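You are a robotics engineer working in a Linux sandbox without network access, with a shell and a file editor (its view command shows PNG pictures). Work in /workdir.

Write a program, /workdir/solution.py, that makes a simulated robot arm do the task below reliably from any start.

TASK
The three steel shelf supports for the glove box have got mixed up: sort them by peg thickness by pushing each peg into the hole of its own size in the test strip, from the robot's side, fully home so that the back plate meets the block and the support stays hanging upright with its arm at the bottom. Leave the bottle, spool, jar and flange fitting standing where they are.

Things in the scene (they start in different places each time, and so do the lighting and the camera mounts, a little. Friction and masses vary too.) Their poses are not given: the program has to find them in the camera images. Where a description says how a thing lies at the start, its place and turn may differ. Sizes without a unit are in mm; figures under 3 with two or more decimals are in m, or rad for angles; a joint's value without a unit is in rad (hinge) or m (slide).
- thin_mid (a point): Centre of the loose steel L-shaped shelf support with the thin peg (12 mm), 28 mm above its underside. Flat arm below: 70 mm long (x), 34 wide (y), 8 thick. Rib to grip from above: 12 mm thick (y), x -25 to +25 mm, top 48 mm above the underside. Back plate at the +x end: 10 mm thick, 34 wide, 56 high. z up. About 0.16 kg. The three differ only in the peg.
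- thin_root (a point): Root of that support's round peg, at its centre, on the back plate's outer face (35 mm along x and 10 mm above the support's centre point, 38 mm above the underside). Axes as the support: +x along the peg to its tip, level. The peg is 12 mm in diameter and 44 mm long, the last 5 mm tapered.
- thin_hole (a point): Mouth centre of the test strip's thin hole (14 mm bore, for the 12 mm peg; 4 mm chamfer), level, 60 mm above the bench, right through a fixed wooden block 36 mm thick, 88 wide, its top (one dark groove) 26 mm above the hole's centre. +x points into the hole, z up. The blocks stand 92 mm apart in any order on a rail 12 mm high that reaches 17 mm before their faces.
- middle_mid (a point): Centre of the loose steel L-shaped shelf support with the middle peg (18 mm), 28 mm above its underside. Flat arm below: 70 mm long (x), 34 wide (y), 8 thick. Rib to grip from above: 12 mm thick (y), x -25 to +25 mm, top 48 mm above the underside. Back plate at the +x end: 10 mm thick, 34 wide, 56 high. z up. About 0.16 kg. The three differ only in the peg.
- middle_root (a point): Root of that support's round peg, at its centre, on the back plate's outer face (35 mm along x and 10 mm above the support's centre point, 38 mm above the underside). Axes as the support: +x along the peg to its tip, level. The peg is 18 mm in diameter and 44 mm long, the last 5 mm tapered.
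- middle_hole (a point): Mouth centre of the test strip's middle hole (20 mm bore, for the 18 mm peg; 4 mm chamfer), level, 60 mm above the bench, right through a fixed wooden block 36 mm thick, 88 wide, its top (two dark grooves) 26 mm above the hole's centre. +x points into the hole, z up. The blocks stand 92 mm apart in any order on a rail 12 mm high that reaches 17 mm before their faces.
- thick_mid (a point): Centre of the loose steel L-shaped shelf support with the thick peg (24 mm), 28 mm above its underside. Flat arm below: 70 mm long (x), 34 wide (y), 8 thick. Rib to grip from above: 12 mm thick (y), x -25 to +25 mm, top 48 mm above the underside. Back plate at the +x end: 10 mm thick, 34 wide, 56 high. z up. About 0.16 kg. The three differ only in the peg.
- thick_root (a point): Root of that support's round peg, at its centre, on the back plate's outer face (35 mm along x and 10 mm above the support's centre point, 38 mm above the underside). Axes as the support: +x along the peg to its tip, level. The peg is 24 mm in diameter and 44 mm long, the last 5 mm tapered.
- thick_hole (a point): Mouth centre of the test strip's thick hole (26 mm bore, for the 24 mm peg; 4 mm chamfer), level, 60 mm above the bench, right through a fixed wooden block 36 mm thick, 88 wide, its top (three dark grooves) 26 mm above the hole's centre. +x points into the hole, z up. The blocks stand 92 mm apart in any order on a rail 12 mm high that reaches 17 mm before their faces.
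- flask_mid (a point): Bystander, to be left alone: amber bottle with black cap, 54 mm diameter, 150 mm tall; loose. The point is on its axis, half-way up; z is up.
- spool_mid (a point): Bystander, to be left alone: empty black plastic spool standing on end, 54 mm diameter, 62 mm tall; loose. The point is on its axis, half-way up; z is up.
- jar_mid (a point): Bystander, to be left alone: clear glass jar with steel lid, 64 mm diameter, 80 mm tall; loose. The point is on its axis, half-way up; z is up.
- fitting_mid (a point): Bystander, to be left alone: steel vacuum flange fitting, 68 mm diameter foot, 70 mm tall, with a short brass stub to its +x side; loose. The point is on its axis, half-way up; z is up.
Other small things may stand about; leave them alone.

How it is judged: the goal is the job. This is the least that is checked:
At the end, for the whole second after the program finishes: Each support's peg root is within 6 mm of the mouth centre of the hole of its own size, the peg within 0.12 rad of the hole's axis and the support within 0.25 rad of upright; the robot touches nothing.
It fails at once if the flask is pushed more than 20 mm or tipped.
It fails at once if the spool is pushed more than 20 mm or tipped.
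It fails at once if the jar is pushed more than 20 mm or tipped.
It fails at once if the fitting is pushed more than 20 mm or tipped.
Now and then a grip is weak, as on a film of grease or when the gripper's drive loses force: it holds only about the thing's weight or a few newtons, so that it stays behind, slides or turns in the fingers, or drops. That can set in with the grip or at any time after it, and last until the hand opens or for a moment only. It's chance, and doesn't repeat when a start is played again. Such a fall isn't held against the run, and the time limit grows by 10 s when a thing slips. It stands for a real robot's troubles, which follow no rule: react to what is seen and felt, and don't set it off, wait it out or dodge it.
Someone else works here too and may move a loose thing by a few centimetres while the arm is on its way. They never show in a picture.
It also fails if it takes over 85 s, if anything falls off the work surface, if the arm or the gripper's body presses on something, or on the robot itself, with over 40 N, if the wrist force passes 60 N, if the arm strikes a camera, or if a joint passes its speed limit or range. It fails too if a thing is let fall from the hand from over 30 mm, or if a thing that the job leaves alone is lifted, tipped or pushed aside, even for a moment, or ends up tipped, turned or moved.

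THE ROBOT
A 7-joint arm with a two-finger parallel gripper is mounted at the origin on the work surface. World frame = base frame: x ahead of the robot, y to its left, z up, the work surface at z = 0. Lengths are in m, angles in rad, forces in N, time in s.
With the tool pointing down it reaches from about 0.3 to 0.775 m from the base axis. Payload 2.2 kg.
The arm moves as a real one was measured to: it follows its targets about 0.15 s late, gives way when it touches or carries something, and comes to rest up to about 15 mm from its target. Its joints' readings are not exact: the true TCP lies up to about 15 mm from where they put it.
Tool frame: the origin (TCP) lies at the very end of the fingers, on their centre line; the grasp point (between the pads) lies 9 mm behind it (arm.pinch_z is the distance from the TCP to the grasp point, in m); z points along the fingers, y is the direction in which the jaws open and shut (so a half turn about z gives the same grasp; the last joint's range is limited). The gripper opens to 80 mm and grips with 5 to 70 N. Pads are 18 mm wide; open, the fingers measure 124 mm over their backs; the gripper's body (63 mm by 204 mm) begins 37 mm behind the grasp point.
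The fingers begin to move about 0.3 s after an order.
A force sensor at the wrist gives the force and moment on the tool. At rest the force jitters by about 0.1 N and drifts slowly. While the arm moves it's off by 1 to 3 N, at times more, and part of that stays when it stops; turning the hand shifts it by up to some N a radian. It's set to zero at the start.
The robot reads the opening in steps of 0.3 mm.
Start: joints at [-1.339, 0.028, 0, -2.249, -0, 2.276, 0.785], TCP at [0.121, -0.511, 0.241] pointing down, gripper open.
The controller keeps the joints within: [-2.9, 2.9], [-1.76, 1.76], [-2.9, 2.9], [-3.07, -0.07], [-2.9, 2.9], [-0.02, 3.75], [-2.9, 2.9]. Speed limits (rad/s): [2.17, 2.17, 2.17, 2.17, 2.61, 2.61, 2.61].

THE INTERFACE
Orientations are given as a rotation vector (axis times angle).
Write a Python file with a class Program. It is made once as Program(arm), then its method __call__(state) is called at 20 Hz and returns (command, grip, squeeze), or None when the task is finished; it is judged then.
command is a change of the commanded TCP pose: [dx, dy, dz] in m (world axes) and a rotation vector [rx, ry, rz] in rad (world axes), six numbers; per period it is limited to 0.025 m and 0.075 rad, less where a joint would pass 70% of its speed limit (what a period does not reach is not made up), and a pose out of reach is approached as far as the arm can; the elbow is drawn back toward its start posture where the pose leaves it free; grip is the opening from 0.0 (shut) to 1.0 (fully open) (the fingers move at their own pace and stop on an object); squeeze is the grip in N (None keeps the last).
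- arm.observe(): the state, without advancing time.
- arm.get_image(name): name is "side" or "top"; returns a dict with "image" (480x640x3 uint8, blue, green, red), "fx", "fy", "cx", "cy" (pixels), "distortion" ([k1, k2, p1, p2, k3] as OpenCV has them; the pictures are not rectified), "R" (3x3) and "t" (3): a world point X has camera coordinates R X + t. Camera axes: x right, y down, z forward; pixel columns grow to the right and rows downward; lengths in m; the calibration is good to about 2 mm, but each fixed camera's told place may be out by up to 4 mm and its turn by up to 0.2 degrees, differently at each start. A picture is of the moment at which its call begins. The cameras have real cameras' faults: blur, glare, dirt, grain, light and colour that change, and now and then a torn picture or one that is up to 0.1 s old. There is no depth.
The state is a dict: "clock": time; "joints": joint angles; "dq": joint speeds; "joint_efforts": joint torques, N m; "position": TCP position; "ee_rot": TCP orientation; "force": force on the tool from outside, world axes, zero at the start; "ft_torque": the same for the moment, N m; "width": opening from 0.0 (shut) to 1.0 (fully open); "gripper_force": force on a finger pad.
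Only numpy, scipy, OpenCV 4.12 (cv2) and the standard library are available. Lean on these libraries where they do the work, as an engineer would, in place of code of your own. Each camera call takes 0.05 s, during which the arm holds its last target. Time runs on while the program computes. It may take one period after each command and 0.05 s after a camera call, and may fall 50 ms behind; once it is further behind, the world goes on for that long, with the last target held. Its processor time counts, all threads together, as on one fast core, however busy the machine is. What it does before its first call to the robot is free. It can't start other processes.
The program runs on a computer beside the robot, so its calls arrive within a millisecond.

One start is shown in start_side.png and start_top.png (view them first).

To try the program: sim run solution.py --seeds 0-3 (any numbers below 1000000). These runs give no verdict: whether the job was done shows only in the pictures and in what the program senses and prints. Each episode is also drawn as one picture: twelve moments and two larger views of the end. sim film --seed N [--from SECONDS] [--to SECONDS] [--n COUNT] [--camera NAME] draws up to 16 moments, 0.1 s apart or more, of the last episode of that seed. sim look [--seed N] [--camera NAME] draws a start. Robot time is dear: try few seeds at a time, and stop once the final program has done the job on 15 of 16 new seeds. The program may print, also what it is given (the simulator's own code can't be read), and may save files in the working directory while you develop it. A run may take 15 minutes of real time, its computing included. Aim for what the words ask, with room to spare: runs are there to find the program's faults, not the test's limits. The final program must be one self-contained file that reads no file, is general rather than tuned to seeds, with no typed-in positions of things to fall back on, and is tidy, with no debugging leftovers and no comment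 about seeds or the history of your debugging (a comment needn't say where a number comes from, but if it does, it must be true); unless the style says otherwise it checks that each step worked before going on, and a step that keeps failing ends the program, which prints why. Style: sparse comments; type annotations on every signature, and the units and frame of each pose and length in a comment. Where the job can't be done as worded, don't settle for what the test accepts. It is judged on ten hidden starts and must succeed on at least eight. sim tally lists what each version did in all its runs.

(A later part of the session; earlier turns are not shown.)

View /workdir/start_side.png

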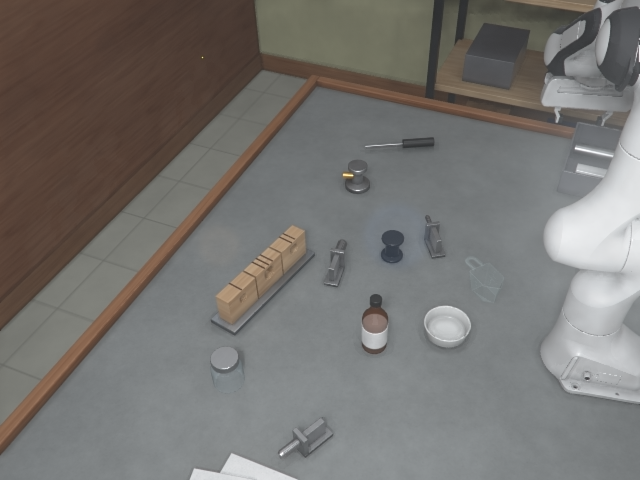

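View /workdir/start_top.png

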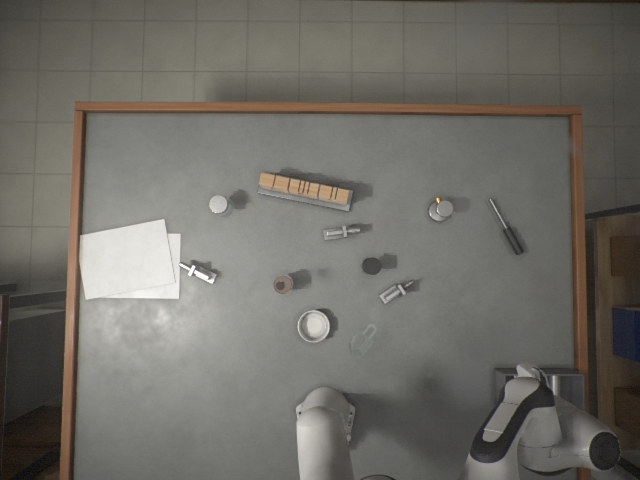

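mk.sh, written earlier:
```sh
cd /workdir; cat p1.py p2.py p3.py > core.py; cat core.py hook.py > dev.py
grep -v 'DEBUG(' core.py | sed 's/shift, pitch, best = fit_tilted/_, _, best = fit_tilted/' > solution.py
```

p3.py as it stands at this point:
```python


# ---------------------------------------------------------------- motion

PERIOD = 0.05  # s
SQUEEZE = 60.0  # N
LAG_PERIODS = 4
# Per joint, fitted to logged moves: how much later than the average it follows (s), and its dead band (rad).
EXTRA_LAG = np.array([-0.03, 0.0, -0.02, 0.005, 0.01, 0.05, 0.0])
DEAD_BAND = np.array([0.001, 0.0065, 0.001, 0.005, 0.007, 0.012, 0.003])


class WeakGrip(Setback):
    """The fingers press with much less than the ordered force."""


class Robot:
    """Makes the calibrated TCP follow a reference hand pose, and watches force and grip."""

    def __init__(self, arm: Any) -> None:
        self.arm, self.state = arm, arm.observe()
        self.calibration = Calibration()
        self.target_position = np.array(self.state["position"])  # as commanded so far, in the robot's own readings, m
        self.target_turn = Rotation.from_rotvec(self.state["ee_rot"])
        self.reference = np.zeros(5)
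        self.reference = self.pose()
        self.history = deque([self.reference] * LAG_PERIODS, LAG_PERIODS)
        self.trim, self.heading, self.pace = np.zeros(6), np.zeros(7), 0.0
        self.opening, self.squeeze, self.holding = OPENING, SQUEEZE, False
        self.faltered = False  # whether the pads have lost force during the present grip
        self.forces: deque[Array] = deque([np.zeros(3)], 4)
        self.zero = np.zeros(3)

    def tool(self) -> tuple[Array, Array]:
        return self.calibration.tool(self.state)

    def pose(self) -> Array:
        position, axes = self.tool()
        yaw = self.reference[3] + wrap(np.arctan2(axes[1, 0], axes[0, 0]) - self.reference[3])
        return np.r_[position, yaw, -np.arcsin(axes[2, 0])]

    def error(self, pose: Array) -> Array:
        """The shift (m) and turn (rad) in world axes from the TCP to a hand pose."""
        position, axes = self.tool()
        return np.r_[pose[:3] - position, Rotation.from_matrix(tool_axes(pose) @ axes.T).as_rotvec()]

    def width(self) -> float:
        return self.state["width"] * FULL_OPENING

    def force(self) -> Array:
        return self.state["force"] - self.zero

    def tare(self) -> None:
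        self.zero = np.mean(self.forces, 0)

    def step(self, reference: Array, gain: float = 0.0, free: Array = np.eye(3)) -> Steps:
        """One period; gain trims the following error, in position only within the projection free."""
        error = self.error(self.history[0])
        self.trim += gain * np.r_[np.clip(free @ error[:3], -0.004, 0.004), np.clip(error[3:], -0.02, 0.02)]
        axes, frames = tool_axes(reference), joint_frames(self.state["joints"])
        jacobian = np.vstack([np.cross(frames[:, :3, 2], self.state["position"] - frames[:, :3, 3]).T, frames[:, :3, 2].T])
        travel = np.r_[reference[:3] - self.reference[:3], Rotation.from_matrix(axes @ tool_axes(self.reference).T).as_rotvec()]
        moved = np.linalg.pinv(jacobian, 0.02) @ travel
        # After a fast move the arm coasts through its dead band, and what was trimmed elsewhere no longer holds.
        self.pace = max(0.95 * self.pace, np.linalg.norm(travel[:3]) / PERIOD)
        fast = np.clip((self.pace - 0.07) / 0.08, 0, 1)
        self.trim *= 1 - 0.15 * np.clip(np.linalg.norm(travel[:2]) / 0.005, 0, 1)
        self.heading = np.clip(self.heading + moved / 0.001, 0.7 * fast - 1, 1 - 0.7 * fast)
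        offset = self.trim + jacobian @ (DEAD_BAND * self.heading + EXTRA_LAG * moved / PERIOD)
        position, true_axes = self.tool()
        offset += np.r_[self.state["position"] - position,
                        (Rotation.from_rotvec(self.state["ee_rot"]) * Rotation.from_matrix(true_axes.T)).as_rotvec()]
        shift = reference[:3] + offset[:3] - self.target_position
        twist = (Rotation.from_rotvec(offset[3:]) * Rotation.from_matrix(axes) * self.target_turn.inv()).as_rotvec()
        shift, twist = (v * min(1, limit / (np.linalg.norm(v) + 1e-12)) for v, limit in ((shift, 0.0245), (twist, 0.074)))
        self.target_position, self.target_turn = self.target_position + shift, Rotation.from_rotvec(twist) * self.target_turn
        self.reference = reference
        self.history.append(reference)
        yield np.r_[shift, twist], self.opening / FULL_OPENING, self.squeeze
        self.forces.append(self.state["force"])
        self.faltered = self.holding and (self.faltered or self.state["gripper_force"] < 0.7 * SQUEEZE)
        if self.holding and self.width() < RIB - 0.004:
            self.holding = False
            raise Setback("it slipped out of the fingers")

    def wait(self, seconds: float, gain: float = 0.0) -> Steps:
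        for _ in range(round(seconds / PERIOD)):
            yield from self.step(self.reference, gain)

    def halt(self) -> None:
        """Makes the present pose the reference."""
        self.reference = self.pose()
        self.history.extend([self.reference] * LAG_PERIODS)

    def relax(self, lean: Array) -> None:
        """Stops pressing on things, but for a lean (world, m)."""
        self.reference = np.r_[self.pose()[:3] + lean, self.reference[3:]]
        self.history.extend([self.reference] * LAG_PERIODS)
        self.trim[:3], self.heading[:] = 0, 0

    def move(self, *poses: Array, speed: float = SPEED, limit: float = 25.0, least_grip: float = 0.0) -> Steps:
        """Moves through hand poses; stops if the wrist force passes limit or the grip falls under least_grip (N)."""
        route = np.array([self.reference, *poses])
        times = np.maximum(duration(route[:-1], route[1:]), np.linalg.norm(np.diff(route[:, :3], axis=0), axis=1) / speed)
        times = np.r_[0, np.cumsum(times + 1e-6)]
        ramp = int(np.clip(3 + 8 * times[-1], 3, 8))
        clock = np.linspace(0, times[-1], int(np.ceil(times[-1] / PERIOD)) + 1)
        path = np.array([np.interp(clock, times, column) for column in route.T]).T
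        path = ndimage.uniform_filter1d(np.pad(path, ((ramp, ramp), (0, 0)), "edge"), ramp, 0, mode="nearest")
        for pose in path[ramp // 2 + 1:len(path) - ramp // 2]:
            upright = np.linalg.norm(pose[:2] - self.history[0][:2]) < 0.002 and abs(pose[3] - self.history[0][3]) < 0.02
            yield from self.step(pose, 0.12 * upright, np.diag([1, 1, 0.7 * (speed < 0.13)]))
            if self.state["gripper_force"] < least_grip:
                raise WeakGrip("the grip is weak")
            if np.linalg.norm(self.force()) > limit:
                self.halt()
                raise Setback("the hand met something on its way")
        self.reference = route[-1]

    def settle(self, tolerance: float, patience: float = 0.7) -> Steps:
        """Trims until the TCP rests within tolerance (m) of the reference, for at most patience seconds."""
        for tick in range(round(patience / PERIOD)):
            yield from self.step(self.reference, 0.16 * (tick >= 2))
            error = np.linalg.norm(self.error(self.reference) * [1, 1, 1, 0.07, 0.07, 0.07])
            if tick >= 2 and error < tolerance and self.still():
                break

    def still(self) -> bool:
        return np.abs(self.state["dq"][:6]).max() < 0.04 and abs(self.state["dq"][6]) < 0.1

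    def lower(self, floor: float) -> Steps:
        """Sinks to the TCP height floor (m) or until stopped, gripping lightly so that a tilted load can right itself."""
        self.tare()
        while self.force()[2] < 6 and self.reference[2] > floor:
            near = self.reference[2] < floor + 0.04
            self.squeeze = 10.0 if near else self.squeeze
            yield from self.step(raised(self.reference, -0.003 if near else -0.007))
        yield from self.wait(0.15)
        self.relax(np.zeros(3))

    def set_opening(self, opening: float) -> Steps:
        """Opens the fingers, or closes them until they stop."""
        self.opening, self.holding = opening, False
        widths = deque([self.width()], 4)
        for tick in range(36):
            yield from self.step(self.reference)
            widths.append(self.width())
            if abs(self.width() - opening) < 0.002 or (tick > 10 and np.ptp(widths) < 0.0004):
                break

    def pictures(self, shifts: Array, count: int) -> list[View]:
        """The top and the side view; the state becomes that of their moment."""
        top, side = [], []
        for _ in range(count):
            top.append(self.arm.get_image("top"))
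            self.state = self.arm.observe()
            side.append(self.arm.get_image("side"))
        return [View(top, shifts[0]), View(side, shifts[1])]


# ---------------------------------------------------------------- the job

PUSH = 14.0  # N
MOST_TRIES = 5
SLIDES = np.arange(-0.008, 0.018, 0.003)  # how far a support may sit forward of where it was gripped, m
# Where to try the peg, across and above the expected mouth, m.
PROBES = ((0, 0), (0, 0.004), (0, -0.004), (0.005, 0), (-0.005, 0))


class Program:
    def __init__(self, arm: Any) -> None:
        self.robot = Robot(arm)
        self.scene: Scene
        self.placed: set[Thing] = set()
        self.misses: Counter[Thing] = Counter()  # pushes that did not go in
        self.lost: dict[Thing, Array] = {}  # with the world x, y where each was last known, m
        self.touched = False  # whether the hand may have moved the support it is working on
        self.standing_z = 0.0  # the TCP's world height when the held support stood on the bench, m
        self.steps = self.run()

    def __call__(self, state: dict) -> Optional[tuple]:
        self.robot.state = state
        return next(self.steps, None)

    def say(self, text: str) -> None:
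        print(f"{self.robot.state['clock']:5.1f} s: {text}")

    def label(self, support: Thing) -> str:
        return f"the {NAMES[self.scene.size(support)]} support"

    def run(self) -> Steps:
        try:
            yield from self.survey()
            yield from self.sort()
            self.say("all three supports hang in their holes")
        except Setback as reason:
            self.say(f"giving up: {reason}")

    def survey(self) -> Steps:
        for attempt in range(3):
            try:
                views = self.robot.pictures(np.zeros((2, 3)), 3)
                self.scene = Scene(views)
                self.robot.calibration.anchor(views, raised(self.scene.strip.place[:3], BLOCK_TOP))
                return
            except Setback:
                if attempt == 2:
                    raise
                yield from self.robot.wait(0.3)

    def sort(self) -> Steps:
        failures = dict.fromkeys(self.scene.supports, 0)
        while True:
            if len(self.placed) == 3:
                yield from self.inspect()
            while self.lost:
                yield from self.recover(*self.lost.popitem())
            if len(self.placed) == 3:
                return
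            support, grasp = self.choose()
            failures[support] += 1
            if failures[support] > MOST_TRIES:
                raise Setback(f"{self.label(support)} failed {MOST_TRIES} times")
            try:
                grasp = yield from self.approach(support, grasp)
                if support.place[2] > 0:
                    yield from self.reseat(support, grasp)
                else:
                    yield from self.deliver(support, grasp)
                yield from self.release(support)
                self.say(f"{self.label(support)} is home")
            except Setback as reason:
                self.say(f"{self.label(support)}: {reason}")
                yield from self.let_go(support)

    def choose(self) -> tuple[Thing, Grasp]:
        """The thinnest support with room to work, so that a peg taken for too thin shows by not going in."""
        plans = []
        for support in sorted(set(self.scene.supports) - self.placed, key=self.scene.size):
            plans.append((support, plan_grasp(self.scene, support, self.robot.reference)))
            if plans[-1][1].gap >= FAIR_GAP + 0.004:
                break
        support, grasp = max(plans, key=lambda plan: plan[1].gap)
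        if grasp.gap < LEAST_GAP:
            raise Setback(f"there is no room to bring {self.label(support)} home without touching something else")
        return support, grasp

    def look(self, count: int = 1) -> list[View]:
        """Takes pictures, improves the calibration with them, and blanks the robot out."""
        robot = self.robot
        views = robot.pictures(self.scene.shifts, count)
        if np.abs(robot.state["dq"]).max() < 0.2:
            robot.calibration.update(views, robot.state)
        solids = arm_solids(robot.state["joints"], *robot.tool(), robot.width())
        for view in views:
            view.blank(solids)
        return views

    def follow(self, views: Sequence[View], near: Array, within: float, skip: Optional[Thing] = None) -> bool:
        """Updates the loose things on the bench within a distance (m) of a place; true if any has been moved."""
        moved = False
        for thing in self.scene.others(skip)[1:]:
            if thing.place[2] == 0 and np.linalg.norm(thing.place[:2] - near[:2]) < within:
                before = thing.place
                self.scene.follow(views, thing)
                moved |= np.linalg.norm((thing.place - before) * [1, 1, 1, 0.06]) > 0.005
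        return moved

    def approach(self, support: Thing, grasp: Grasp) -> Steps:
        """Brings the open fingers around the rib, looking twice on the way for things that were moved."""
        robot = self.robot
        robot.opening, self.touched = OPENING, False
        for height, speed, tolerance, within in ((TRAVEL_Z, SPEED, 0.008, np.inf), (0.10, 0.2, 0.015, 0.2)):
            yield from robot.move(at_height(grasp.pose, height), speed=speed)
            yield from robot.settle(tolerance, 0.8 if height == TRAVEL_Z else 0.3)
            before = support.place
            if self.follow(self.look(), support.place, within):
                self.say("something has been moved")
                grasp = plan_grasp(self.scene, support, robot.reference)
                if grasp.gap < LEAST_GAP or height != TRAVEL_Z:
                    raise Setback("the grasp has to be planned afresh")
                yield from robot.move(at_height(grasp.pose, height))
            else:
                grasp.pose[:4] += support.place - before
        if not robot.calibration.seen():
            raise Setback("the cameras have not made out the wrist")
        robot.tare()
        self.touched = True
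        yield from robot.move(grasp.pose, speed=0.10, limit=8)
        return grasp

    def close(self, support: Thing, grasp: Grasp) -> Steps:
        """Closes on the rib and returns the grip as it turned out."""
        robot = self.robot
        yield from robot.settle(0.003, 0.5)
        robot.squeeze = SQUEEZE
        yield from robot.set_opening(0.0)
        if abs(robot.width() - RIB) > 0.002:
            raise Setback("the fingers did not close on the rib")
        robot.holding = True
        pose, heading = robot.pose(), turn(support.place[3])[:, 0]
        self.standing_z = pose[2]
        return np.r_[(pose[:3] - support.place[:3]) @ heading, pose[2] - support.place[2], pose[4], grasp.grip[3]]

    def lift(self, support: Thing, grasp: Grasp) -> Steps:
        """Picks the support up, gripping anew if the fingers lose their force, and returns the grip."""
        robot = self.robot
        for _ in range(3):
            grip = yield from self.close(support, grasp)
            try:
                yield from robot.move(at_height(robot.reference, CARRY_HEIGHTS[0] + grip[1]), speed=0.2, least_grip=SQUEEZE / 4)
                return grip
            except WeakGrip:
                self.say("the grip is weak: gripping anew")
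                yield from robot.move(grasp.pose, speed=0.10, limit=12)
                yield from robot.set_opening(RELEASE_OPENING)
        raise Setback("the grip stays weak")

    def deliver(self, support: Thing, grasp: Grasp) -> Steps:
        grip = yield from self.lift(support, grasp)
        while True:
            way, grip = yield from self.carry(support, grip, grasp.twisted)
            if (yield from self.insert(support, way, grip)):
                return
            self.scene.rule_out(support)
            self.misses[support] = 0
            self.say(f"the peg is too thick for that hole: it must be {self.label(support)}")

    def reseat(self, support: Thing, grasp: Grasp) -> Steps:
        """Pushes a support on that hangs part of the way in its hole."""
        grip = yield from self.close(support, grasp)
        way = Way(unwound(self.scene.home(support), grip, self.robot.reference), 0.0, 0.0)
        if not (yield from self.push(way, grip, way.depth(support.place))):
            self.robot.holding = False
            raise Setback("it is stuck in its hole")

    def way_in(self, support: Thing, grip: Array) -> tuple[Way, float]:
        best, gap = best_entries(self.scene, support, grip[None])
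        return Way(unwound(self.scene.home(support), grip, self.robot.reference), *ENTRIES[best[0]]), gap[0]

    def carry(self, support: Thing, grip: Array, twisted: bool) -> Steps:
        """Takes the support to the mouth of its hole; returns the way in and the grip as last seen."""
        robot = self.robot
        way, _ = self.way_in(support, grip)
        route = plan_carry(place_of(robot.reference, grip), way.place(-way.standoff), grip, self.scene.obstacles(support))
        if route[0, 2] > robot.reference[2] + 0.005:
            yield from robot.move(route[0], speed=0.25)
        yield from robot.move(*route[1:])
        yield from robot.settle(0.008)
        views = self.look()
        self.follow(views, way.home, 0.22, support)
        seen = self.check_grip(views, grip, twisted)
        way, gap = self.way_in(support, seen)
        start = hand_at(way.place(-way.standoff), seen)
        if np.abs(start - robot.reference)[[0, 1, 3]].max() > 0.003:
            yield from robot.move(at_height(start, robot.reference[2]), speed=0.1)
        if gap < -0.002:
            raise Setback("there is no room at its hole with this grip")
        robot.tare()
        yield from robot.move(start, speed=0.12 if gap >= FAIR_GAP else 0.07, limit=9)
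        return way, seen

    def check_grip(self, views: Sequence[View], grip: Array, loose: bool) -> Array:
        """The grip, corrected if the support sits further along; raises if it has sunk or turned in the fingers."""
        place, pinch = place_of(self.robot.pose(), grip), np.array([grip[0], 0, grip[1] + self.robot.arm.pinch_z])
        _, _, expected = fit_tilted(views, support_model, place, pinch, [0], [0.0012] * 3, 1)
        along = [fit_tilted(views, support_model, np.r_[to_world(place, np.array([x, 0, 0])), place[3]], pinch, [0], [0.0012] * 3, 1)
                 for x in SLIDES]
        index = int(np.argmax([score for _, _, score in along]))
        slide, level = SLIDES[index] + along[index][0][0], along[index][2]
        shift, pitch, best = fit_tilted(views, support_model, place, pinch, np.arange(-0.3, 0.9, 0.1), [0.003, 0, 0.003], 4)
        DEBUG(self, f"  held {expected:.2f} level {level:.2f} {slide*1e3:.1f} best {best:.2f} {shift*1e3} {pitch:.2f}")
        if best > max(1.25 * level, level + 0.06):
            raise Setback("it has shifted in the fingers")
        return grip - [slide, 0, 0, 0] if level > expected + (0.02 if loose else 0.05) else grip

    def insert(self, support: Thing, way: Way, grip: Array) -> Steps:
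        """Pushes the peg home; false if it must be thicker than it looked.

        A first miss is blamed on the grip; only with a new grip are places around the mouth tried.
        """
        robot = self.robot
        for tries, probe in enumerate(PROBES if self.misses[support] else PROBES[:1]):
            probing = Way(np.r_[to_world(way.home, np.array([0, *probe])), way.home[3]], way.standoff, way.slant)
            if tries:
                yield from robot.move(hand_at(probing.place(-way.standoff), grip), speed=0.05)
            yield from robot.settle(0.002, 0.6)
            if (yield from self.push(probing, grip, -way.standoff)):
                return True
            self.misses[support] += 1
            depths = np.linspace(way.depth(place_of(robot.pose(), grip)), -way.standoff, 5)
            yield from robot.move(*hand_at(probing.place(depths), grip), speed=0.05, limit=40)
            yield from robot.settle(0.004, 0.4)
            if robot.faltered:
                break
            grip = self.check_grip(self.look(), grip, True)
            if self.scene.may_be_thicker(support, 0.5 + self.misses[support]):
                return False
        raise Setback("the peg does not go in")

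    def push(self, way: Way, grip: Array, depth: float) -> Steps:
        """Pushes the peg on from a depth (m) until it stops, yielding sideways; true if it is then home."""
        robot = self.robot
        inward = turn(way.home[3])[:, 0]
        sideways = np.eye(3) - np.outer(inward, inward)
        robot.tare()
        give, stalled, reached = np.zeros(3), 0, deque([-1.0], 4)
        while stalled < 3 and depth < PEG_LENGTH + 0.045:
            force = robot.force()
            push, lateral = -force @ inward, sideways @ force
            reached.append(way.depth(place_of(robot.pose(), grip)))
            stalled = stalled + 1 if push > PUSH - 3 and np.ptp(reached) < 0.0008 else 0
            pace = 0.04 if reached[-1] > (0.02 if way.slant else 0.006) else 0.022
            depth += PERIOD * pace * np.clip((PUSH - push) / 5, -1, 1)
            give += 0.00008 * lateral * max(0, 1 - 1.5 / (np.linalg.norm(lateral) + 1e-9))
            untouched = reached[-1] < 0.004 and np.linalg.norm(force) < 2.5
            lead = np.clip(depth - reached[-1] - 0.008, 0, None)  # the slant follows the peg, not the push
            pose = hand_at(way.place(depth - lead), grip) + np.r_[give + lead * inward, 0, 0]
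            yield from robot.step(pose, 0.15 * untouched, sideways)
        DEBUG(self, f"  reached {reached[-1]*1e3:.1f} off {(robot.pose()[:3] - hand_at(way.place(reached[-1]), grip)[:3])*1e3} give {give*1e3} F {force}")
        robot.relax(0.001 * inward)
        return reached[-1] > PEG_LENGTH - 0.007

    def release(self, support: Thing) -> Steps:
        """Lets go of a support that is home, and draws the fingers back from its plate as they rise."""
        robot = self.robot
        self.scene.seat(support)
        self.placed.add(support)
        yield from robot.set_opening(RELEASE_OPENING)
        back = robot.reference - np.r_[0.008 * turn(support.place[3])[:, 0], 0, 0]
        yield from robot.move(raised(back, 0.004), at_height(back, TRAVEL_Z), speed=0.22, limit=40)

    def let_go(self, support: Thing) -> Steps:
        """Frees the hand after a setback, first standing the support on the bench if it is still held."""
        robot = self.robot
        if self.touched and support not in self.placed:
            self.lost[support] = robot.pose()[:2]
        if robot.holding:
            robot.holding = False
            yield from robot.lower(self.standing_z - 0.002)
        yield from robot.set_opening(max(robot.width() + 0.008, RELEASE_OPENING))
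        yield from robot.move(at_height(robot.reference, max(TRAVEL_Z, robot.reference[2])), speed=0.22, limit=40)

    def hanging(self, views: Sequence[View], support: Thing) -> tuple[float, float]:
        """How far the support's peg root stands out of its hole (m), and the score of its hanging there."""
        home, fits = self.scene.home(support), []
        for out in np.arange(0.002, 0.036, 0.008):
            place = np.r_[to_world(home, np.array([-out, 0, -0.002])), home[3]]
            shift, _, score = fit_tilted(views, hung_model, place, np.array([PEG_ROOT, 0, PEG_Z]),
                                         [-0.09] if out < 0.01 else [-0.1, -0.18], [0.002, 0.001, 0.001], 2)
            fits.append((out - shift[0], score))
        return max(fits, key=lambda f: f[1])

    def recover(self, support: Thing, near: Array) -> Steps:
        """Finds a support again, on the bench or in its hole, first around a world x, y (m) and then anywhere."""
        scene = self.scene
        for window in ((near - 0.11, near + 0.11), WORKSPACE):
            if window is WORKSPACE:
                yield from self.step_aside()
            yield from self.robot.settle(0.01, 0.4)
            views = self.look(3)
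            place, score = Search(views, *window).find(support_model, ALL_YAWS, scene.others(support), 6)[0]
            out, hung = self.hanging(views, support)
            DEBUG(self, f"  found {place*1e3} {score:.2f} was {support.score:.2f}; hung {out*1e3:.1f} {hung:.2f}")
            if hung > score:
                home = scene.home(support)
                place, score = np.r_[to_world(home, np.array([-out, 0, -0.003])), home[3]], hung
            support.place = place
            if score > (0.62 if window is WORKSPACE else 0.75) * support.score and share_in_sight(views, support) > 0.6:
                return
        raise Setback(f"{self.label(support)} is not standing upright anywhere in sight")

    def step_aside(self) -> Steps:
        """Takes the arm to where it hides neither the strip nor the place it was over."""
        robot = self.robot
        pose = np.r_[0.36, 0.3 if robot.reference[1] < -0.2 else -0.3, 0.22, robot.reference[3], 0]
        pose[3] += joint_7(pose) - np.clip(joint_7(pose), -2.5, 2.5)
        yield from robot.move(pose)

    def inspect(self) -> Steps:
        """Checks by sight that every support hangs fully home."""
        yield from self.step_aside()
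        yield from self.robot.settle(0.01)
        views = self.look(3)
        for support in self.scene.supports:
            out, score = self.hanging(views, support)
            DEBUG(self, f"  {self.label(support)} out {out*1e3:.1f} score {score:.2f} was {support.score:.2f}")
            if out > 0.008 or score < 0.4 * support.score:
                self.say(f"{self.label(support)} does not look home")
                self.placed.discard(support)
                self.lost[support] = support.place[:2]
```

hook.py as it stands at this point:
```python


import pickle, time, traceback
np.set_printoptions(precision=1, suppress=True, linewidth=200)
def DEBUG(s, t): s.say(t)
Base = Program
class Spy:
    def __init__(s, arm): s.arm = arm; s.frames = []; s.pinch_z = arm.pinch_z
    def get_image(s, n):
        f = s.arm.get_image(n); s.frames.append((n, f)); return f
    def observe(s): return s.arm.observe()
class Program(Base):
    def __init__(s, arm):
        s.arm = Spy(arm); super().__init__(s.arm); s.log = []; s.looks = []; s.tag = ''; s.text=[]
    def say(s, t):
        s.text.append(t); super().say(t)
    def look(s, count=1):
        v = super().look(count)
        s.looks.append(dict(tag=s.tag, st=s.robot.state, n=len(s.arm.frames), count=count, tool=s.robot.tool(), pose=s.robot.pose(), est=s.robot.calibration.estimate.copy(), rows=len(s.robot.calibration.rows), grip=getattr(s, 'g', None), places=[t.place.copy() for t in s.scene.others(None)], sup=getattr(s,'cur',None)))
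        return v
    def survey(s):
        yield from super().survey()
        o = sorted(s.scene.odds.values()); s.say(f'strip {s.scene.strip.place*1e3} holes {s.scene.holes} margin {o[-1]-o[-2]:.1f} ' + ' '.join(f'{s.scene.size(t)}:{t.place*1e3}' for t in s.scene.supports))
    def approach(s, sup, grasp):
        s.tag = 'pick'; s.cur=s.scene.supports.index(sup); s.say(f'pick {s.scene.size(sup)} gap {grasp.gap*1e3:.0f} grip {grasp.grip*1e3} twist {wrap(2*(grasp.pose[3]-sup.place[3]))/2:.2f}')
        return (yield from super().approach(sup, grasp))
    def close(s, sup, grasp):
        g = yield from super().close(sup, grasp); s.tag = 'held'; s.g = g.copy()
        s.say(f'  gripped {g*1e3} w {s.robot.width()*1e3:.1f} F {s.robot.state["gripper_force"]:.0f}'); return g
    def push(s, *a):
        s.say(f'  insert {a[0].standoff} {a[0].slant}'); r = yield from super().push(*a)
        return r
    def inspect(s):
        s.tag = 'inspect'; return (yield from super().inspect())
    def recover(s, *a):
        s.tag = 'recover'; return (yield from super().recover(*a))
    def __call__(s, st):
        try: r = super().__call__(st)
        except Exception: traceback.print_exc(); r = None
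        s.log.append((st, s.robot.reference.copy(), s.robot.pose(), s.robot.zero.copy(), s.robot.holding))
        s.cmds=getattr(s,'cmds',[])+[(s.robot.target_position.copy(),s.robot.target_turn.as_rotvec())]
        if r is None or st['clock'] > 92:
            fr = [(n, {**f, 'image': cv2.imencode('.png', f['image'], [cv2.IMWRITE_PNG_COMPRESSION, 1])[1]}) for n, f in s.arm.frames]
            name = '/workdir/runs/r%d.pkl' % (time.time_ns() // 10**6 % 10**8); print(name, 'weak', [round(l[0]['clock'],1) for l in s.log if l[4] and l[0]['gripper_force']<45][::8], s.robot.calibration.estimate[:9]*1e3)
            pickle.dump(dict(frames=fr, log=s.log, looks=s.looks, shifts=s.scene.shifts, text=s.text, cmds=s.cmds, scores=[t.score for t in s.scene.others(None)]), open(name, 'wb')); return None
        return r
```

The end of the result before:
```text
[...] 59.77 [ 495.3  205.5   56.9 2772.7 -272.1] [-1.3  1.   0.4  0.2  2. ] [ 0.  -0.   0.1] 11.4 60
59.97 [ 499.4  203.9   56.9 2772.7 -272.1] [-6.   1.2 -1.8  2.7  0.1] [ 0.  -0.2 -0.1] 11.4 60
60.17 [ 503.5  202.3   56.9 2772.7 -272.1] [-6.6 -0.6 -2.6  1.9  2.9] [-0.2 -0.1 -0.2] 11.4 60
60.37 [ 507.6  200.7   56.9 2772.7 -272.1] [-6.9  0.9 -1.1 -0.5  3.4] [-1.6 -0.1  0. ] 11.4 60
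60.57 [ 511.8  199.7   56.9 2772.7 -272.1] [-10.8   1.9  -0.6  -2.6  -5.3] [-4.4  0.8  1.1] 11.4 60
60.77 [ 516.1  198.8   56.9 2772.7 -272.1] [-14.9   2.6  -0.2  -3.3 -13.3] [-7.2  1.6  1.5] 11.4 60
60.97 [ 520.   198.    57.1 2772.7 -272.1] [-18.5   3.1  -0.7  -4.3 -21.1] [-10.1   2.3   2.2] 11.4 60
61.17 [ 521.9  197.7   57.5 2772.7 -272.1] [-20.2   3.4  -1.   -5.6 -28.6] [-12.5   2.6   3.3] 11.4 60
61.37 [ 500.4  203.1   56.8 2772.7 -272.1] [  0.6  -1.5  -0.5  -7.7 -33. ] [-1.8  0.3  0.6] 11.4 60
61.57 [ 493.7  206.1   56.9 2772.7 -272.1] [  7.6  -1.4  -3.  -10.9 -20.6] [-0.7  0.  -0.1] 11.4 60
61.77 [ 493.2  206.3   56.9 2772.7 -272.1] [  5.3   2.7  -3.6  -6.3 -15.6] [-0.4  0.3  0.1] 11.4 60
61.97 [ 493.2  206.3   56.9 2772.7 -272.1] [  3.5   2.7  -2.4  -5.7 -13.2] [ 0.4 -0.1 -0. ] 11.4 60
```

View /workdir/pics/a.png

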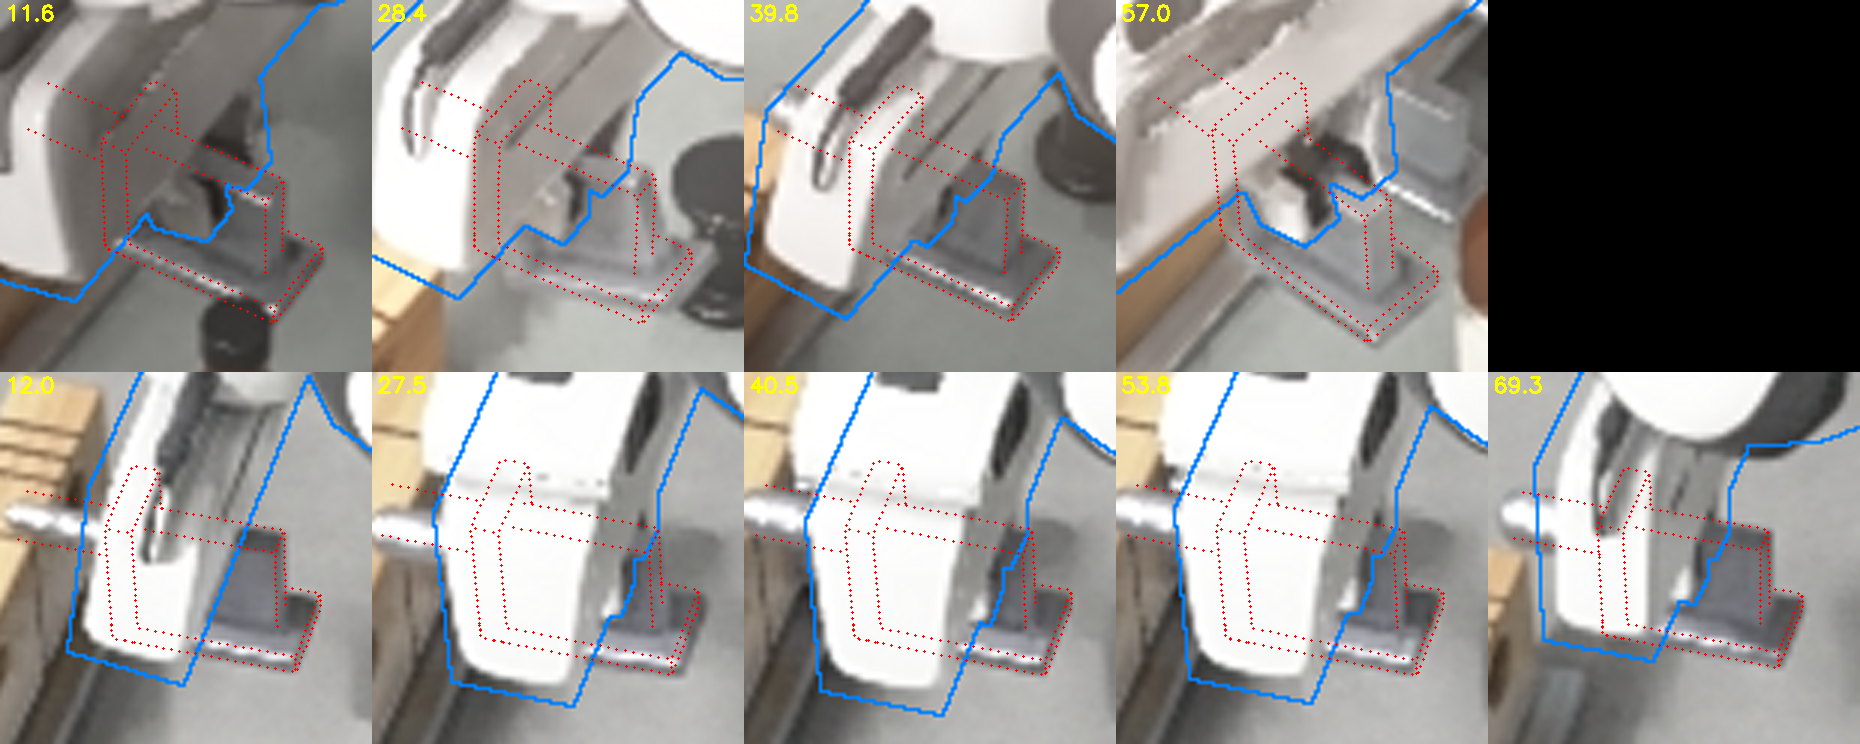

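```bash
cd /workdir && python3 - <<'E'
s=open('p3.py').read()
def sub(a,b):
    global s
    assert s.count(a)==1,(a,s.count(a)); s=s.replace(a,b)
sub('''class WeakGrip(Setback):
    """The fingers press with much less than the ordered force."""''','''class Shifted(Setback):
    """The support is still held, but may have sunk or turned in the fingers."""''')
sub('''limit: float = 25.0, least_grip: float = 0.0) -> Steps:
        """Moves through hand poses; stops if the wrist force passes limit or the grip falls under least_grip (N)."""''',
'''limit: float = 25.0, wary: bool = False) -> Steps:
        """Moves through hand poses; stops if the wrist force passes limit (N) or, when wary, if the grip falters."""''')
sub('''            if self.state["gripper_force"] < least_grip:
                raise WeakGrip("the grip is weak")
''','''            if wary and self.faltered:
                self.halt()
                raise Shifted("the grip has weakened")
''')
sub('''        self.standing_z = 0.0  # the TCP's world height when the held support stood on the bench, m
''','''        self.grip = np.zeros(4)  # on the held support, as for hand_at
        self.pick = np.zeros(5)  # the hand pose at which that support was picked up
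''')
sub("MOST_TRIES = 5\n","MOST_TRIES, MOST_GRIPS = 4, 5  # per support, and per try\n")
a=s.index('    def close(self'); b=s.index('    def push(self')
s=s[:a]+'''    def close(self, support: Thing, twist: float) -> Steps:
        """Closes on the rib and notes the grip as it turned out; twist (rad) is its yaw on the support."""
        robot = self.robot
        yield from robot.settle(0.003, 0.5)
        robot.squeeze = SQUEEZE
        yield from robot.set_opening(0.0)
        if abs(robot.width() - RIB) > 0.002:
            raise Setback("the fingers did not close on the rib")
        robot.holding = True
        pose, heading = robot.pose(), turn(support.place[3])[:, 0]
        self.grip = np.r_[(pose[:3] - support.place[:3]) @ heading, pose[2] - support.place[2], pose[4], twist]

    def deliver(self, support: Thing, grasp: Grasp) -> Steps:
        """Takes a support from the bench into its hole, gripping it anew whenever it may have shifted."""
        yield from self.close(support, grasp.grip[3])
        self.pick = grasp.pose
        for _ in range(MOST_GRIPS):
            try:
                way = yield from self.carry(support, grasp.twisted)
                if (yield from self.insert(support, way)):
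                    return
                self.scene.rule_out(support)
                self.misses[support] = 0
                self.say(f"the peg is too thick for that hole: it must be {self.label(support)}")
            except Shifted as reason:
                self.say(f"{self.label(support)}: {reason}; gripping anew")
                yield from self.regrip(support)
        raise Setback("it keeps shifting in the fingers")

    def reseat(self, support: Thing, grasp: Grasp) -> Steps:
        """Pushes a support on that hangs part of the way in its hole."""
        yield from self.close(support, grasp.grip[3])
        way = Way(unwound(self.scene.home(support), self.grip, self.robot.reference), 0.0, 0.0)
        if not (yield from self.push(way, way.depth(support.place))):
            self.robot.holding = False
            raise Setback("it is stuck in its hole")

    def over(self, pose: Array) -> bool:
        """Whether the hand is about straight above or below a hand pose."""
        return bool(np.abs((pose - self.robot.reference) * [1, 1, 0, 0.1, 0]).max() < 0.02)

    def haul(self, support: Thing, end: Array, wary: bool) -> Steps:
        """Lifts the held support and brings it above a hand pose."""
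        robot, grip = self.robot, self.grip
        yield from robot.move(at_height(robot.reference, max(robot.reference[2], CARRY_HEIGHTS[0] + grip[1])),
                              speed=0.2, wary=wary)
        route = plan_carry(place_of(robot.reference, grip), place_of(end, grip), grip, self.scene.obstacles(support))
        if route[0, 2] > robot.reference[2] + 0.005:
            yield from robot.move(route[0], speed=0.25)
        yield from robot.move(*route[1:])

    def set_down(self, support: Thing, right_here: bool) -> Steps:
        """Stands the held support on the bench and opens the fingers: right here, or else where it was picked up."""
        robot = self.robot
        if not right_here and not self.over(self.pick):
            yield from self.haul(support, self.pick, False)
            yield from robot.settle(0.004)
        robot.holding = False
        yield from robot.lower(self.grip[1] - 0.002)
        support.place = at_height(place_of(robot.pose(), self.grip), 0.0)
        yield from robot.set_opening(RELEASE_OPENING)

    def regrip(self, support: Thing) -> Steps:
        """Lets the bench level the support, and grips it again."""
        robot, balls = self.robot, self.scene.obstacles(support)
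        below = at_height(robot.reference, self.grip[1])[None]
        gap = min(hand_room(below, RELEASE_OPENING, balls)[0] - 0.005, support_room(place_of(below, self.grip), balls)[0])
        yield from self.set_down(support, gap > 0.002)
        robot.tare()
        yield from robot.move(at_height(robot.reference, self.grip[1]), speed=0.06, limit=10)
        yield from self.close(support, self.grip[3])

    def way_in(self, support: Thing) -> tuple[Way, Array, float]:
        """The best way into the support's hole, the hand pose at its start, and its clearance in m."""
        best, gap = best_entries(self.scene, support, self.grip[None])
        way = Way(unwound(self.scene.home(support), self.grip, self.robot.reference), *ENTRIES[best[0]])
        return way, hand_at(way.place(-way.standoff), self.grip), gap[0]

    def carry(self, support: Thing, twisted: bool) -> Steps:
        """Takes the support to the mouth of its hole and returns the way in."""
        robot = self.robot
        way, start, _ = self.way_in(support)
        if self.over(start):
            yield from robot.move(at_height(robot.reference, start[2]), speed=0.08, wary=True)
        else:
            yield from self.haul(support, start, True)
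        yield from robot.settle(0.008)
        views = self.look()
        self.follow(views, way.home, 0.22, support)
        level = self.check_grip(views, twisted)
        way, start, gap = self.way_in(support)
        if gap < -0.002:
            raise Setback("there is no room at its hole with this grip")
        if np.abs(start - robot.reference)[[0, 1, 3]].max() > 0.003:
            yield from robot.move(at_height(start, robot.reference[2]), speed=0.1)
        robot.tare()
        yield from robot.move(start, speed=0.12 if gap >= FAIR_GAP else 0.07, limit=9)
        if robot.faltered or not level:
            raise Shifted("the grip has weakened" if robot.faltered else "it looks tilted or sunk")
        return way

    def check_grip(self, views: Sequence[View], loose: bool) -> bool:
        """Corrects the grip if the support sits further along; false if it has sunk or turned in the fingers."""
        place = place_of(self.robot.pose(), self.grip)
        pinch = np.array([self.grip[0], 0, self.grip[1] + self.robot.arm.pinch_z])
        _, _, expected = fit_tilted(views, support_model, place, pinch, [0], [0.0012] * 3, 1)
        along = [fit_tilted(views, support_model, np.r_[to_world(place, np.array([x, 0, 0])), place[3]],
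                            pinch, [0], [0.0012] * 3, 1) for x in SLIDES]
        index = int(np.argmax([score for _, _, score in along]))
        slide, level = SLIDES[index] + along[index][0][0], along[index][2]
        shift, pitch, best = fit_tilted(views, support_model, place, pinch, np.arange(-0.3, 0.9, 0.1), [0.003, 0, 0.003], 4)
        DEBUG(self, f"  held {expected:.2f} level {level:.2f} {slide*1e3:.1f} best {best:.2f} {shift*1e3} {pitch:.2f}")
        if best > level + 0.035:
            return False
        if level > expected + (0.02 if loose else 0.05) and (slide > 0 or not self.robot.faltered):
            self.grip = self.grip - [slide, 0, 0, 0]
        return True

    def insert(self, support: Thing, way: Way) -> Steps:
        """Pushes the peg home; false if it must be thicker than it looked.

        A first miss is blamed on the grip; only with a new grip are places around the mouth tried.
        """
        robot = self.robot
        for tries, probe in enumerate(PROBES):
            probing = Way(np.r_[to_world(way.home, np.array([0, *probe])), way.home[3]], way.standoff, way.slant)
            if tries:
                yield from robot.move(hand_at(probing.place(-way.standoff), self.grip), speed=0.05)
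            yield from robot.settle(0.002, 0.6)
            if (yield from self.push(probing, -way.standoff)):
                return True
            depths = np.linspace(way.depth(place_of(robot.pose(), self.grip)), -way.standoff, 5)
            yield from robot.move(*hand_at(probing.place(depths), self.grip), speed=0.05, limit=40)
            yield from robot.settle(0.004, 0.4)
            self.misses[support] += not robot.faltered
            if robot.faltered or self.misses[support] == 1 or not self.check_grip(self.look(), True):
                raise Shifted("the peg missed the hole")
            if self.scene.may_be_thicker(support, 1.0 + self.misses[support]):
                return False
        raise Setback("the peg does not go in")

'''+s[b:]
sub("def push(self, way: Way, grip: Array, depth: float)","def push(self, way: Way, depth: float)")
sub('''true if it is then home."""
        robot = self.robot
''','''true if it is then home."""
        robot, grip = self.robot, self.grip
''')
sub('''first standing the support on the bench if it is still held."""
        robot = self.robot
        if self.touched and support not in self.placed:
            self.lost[support] = robot.pose()[:2]
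        if robot.holding:
            robot.holding = False
            yield from robot.lower(self.standing_z - 0.002)
        yield from robot.set_opening(max(robot.width() + 0.008, RELEASE_OPENING))
''','''first putting the support back if it is still held."""
        robot = self.robot
        try:
            if robot.holding:
                yield from self.set_down(support, False)
        except Setback:
            if robot.holding:
                raise
        if self.touched and support not in self.placed:
            self.lost[support] = robot.pose()[:2]
        yield from robot.set_opening(max(robot.width() + 0.004, RELEASE_OPENING))
''')
open('p3.py','w').write(s)
s=open('hook.py').read()
sub("grip=getattr(s, 'g', None)","grip=s.grip.copy()")
sub("g = yield from super().close(sup, grasp); s.tag = 'held'; s.g = g.copy()","yield from super().close(sup, grasp); s.tag = 'held'; g = s.grip")
open('hook.py','w').write(s)
E
sh mk.sh; python3 -c "import dev, solution" && mv runs/*.pkl old/ && sim run dev.py --seeds 8,11,14,15 | grep -v drawn
```

```text
seed 8: ran (53.83 s, 3.68 s of it while the program computed)
  peaks (forces smoothed over 0.04 s; joint_speed as a share of its limit): {'wrist_N': 17.16, 'joint_speed': 0.71}; upsets: ['thin_support was moved 16 mm at 3.3 s']
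  printed:
      0.2 s: strip [592.4 -23.    0.  116.1] holes (2, 0, 1) margin 2.6 2:[ 393.   269.     0.  3272.5] 1:[ 533.  -324.5    0.  4067.9] 0:[ 463.5   24.     0.  5356.9]
      0.2 s: pick 0 gap 18 grip [ 7. 29.  0.  0.] twist 0.00
      4.3 s: something has been moved
      9.0 s:   gripped [   2.8   26.8 -274.3    0. ] w 11.4 F 60
     12.0 s:   held 0.24 level 0.24 1.6 best 0.19 [ 3.   0.  -1.5] 0.00
     13.9 s:   insert 0.01 0.0
     16.4 s:   reached 41.3 off [-0.2  2.3 -1. ] give [ 0.2 -1.5  2.7] F [-14.3  -3.7   6.3]
     17.9 s: the thin support is home
     17.9 s: pick 1 gap 16 grip [   0.    29.     0.  3141.6] twist -0.30
     23.4 s:   gripped [  -0.1   29.3   -2.7 3141.6] w 11.4 F 60
     27.6 s:   held 0.26 level 0.26 -1.4 best 0.26 [-1.5  0.  -1.5] 0.00
     29.6 s:   insert 0.01 0.0
     32.4 s:   reached 46.0 off [-0.1  2.2 -1.1] give [ 0.1 -1.   1.9] F [-14.3  -3.9   5.1]
     33.9 s: the middle support is home
     33.9 s: pick 2 gap 14 grip [ 7. 29.  0.  0.] twist 0.00
     39.8 s:   gripped [ 4.1 26.4  1.8  0. ] w 11.4 F 60
     44.3 s:   held 0.28 level 0.28 -2.0 best 0.27 [-1.5  0.  -3. ] 0.00
     46.3 s:   insert 0.01 0.0
     48.8 s:   reached 45.4 off [-0.   1.6  1. ] give [ 0.3 -2.6  2.8] F [-14.4  -4.4   4.9]
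     50.3 s: the thick support is home
     51.8 s:   the thick support out 4.0 score 0.42 was 0.43
     51.8 s:   the middle support out 4.0 score 0.35 was 0.41
     51.8 s:   the thin support out 3.0 score 0.42 was 0.37
     51.8 s: all three supports hang in their holes
    /workdir/runs/r22870450.pkl weak [] [ 2.5  8.   2.2  1.   2.3 -0.2 -0.2 -1.3 -2.5]
seed 11: ran (55.93 s, 3.93 s of it while the program computed)
  peaks (forces smoothed over 0.04 s; joint_speed as a share of its limit): {'wrist_N': 16.23, 'joint_speed': 0.69}
  printed:
      0.2 s: strip [ 556.5   84.     0.  -188.9] holes (1, 2, 0) margin 1.9 2:[424.  -72.    0.  695.4] 1:[ 396.   360.     0.  1912.6] 0:[ 455.5 -375.5    0.  3404.3]
      0.2 s: pick 2 gap 12 grip [  0.  34. 260.   0.] twist 0.00
      8.4 s:   gripped [  0.1  32.9 271.1   0. ] w 11.4 F 60
     10.8 s:   held 0.34 level 0.34 -0.8 best 0.33 [-1.5  0.   1.5] 0.00
     12.7 s:   insert 0.005 0.0
     15.1 s:   reached 46.9 off [-0.2 -1.   0.6] give [-0.1 -0.5  2.1] F [-14.9   1.5   4.7]
     16.6 s: the thick support is home
     16.6 s: pick 1 gap 19 grip [ 7. 29.  0.  0.] twist 0.00
     23.1 s:   gripped [ 6.6 28.4  8.8  0. ] w 11.4 F 60
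     27.6 s:   held 0.35 level 0.36 -1.4 best 0.34 [-1.5  0.  -1.5] 0.00
     30.4 s:   insert 0.01 0.0
     32.9 s:   reached 46.7 off [-0.   0.1 -0.3] give [0.  0.1 2.3] F [-14.4   2.9   5.3]
     34.4 s: the middle support is home
     34.4 s: pick 0 gap 3 grip [   0.    34.  -260.  3141.6] twist 0.00
     40.3 s:   gripped [  -1.4   34.8 -271.  3141.6] w 11.4 F 60
     45.0 s:   held 0.30 level 0.30 -1.4 best 0.29 [-1.5  0.  -1.5] 0.00
     47.6 s:   insert 0.006 -0.18
     50.4 s:   reached 47.8 off [-0.3 -1.4  0.3] give [-0.1 -0.6  1.6] F [-14.8   1.4   4.5]
     51.8 s: the thin support is home
     54.0 s:   the thick support out 3.0 score 0.43 was 0.41
     54.0 s:   the middle support out 3.0 score 0.45 was 0.39
     54.0 s:   the thin support out 4.0 score 0.38 was 0.38
     54.0 s: all three supports hang in their holes
    /workdir/runs/r22873192.pkl weak [] [ 3.9  6.7  3.8  0.8  2.7 -0.6 -0.  -0.7 -1.4]
seed 14: ran (65.4 s, 3.85 s of it while the program computed)
  peaks (forces smoothed over 0.04 s; joint_speed as a share of its limit): {'wrist_N': 16.57, 'joint_speed': 0.7}
  printed:
      0.2 s: strip [655.7  57.3   0.  145.9] holes (2, 0, 1) margin 2.8 2:[ 571.   374.     0.  2325.3] 1:[ 463.   -91.     0.  4168.8] 0:[ 453.5 -201.5    0.  3997.9]
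      0.2 s: pick 0 gap 13 grip [   7.   34. -130.    0.] twist 0.15
      7.7 s:   gripped [   7.5   33.7 -142.2    0. ] w 11.4 F 60
     11.6 s:   held 0.40 level 0.41 -2.0 best 0.42 [-4.5  0.   1.5] -0.10
     13.7 s:   insert 0.01 0.0
     16.2 s:   reached 46.3 off [ 0.1 -1.   0.3] give [-0.   0.2  2.6] F [-14.3  -1.9   6.2]
     17.7 s: the thin support is home
     17.7 s: pick 1 gap 18 grip [  -7.    34.     0.  3141.6] twist 0.00
     23.1 s:   gripped [  -7.8   31.7    2.1 3141.6] w 11.4 F 60
     27.0 s:   held 0.31 level 0.31 -2.0 best 0.30 [-1.5  0.  -3. ] 0.00
     29.0 s:   insert 0.01 0.0
     31.5 s:   reached 45.9 off [ 0.2 -1.2  0.7] give [ 0.  -0.1  3.2] F [-14.8  -2.5   6.1]
     33.0 s: the middle support is home
     33.0 s: pick 2 gap 19 grip [ 7. 29.  0.  0.] twist 0.00
     38.5 s:   gripped [ 6.9 29.9  1.7  0. ] w 11.4 F 60
     42.3 s:   held 0.43 level 0.43 -3.2 best 0.43 [-3.   0.   1.5] 0.00
     43.6 s: the thick support: the grip has weakened; gripping anew
     50.0 s:   gripped [ 6.5 28.3  3.7  0. ] w 11.4 F 60
     50.1 s: the thick support: the grip has weakened; gripping anew
     51.7 s:   gripped [ 6.4 27.7  3.4  0. ] w 11.4 F 60
     55.5 s:   held 0.44 level 0.44 -3.2 best 0.43 [-3.  0.  0.] 0.00
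     57.5 s:   insert 0.01 0.0
     60.0 s:   reached 46.1 off [ 0.1 -1.  -0. ] give [ 0.1 -0.9  2.4] F [-14.9  -2.9   5.2]
     61.5 s: the thick support is home
     63.4 s:   the thick support out 3.0 score 0.41 was 0.40
     63.4 s:   the middle support out 3.0 score 0.42 was 0.35
     63.4 s:   the thin support out 3.0 score 0.40 was 0.32
     63.4 s: all three supports hang in their holes
    /workdir/runs/r22901449.pkl weak [39.9, 40.3, 40.7, 41.1, 41.5, 41.9, 42.6, 43.0, 43.4, 43.8, 44.2, 44.6, 45.0, 45.4, 45.8, 46.2, 46.6, 47.0] [ 2.4 10.4  5.4  2.5  3.   0.6 -0.2 -1.4  0.7]
seed 15: ran (51.73 s, 3.83 s of it while the program computed)
  peaks (forces smoothed over 0.04 s; joint_speed as a share of its limit): {'wrist_N': 17.95, 'joint_speed': 0.7}
  printed:
      0.2 s: strip [ 675.   -27.5    0.  -179. ] holes (1, 0, 2) margin 5.0 2:[ 526.5  385.     0.  3796.1] 0:[517.5 137.    0.   70. ] 1:[ 436.  -362.     0.  1560.8]
      0.2 s: pick 0 gap 25 grip [ 7. 29.  0.  0.] twist 0.00
      8.9 s:   gripped [ 8.3 28.1 -2.   0. ] w 11.4 F 60
     11.3 s:   held 0.26 level 0.26 3.4 best 0.25 [1.5 0.  0. ] 0.00
     12.9 s:   insert 0.01 0.0
     15.3 s:   reached 44.0 off [-0.4 -2.2 -0.9] give [-0.2 -1.1  2.1] F [-14.5   0.8   5. ]
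     16.8 s: the thin support is home
     16.8 s: pick 1 gap 19 grip [ 7. 29.  0.  0.] twist 0.00
     22.6 s:   gripped [ 5.5 27.7 -1.   0. ] w 11.4 F 60
     26.1 s:   held 0.40 level 0.40 -2.0 best 0.39 [-3.  0.  0.] 0.00
     27.7 s:   insert 0.01 0.0
     30.1 s:   reached 48.0 off [-0.3 -1.6  0.2] give [-0.2 -1.3  3.3] F [-14.4   1.8   5.6]
     31.6 s: the middle support is home
     31.6 s: pick 2 gap 17 grip [   0.    34.  -260.  3141.6] twist 0.00
     37.8 s:   gripped [  -1.6   33.3 -261.2 3141.6] w 11.4 F 60
     41.7 s:   held 0.33 level 0.35 -0.8 best 0.34 [ 1.5  0.  -6. ] 0.00
     43.7 s:   insert 0.01 0.0
     46.2 s:   reached 46.9 off [-0.6 -3.3  1. ] give [-0.1 -0.3  2.1] F [-14.9   1.9   5. ]
     47.7 s: the thick support is home
     49.7 s:   the thick support out 2.0 score 0.50 was 0.49
     49.7 s:   the thin support out 2.0 score 0.45 was 0.42
     49.7 s:   the middle support out 2.0 score 0.37 was 0.32
     49.7 s: all three supports hang in their holes
    /workdir/runs/r22873893.pkl weak [] [ 3.4  9.6  2.6 -0.5  2.7  1.6  0.1 -2.4  2.4]
4 run
```

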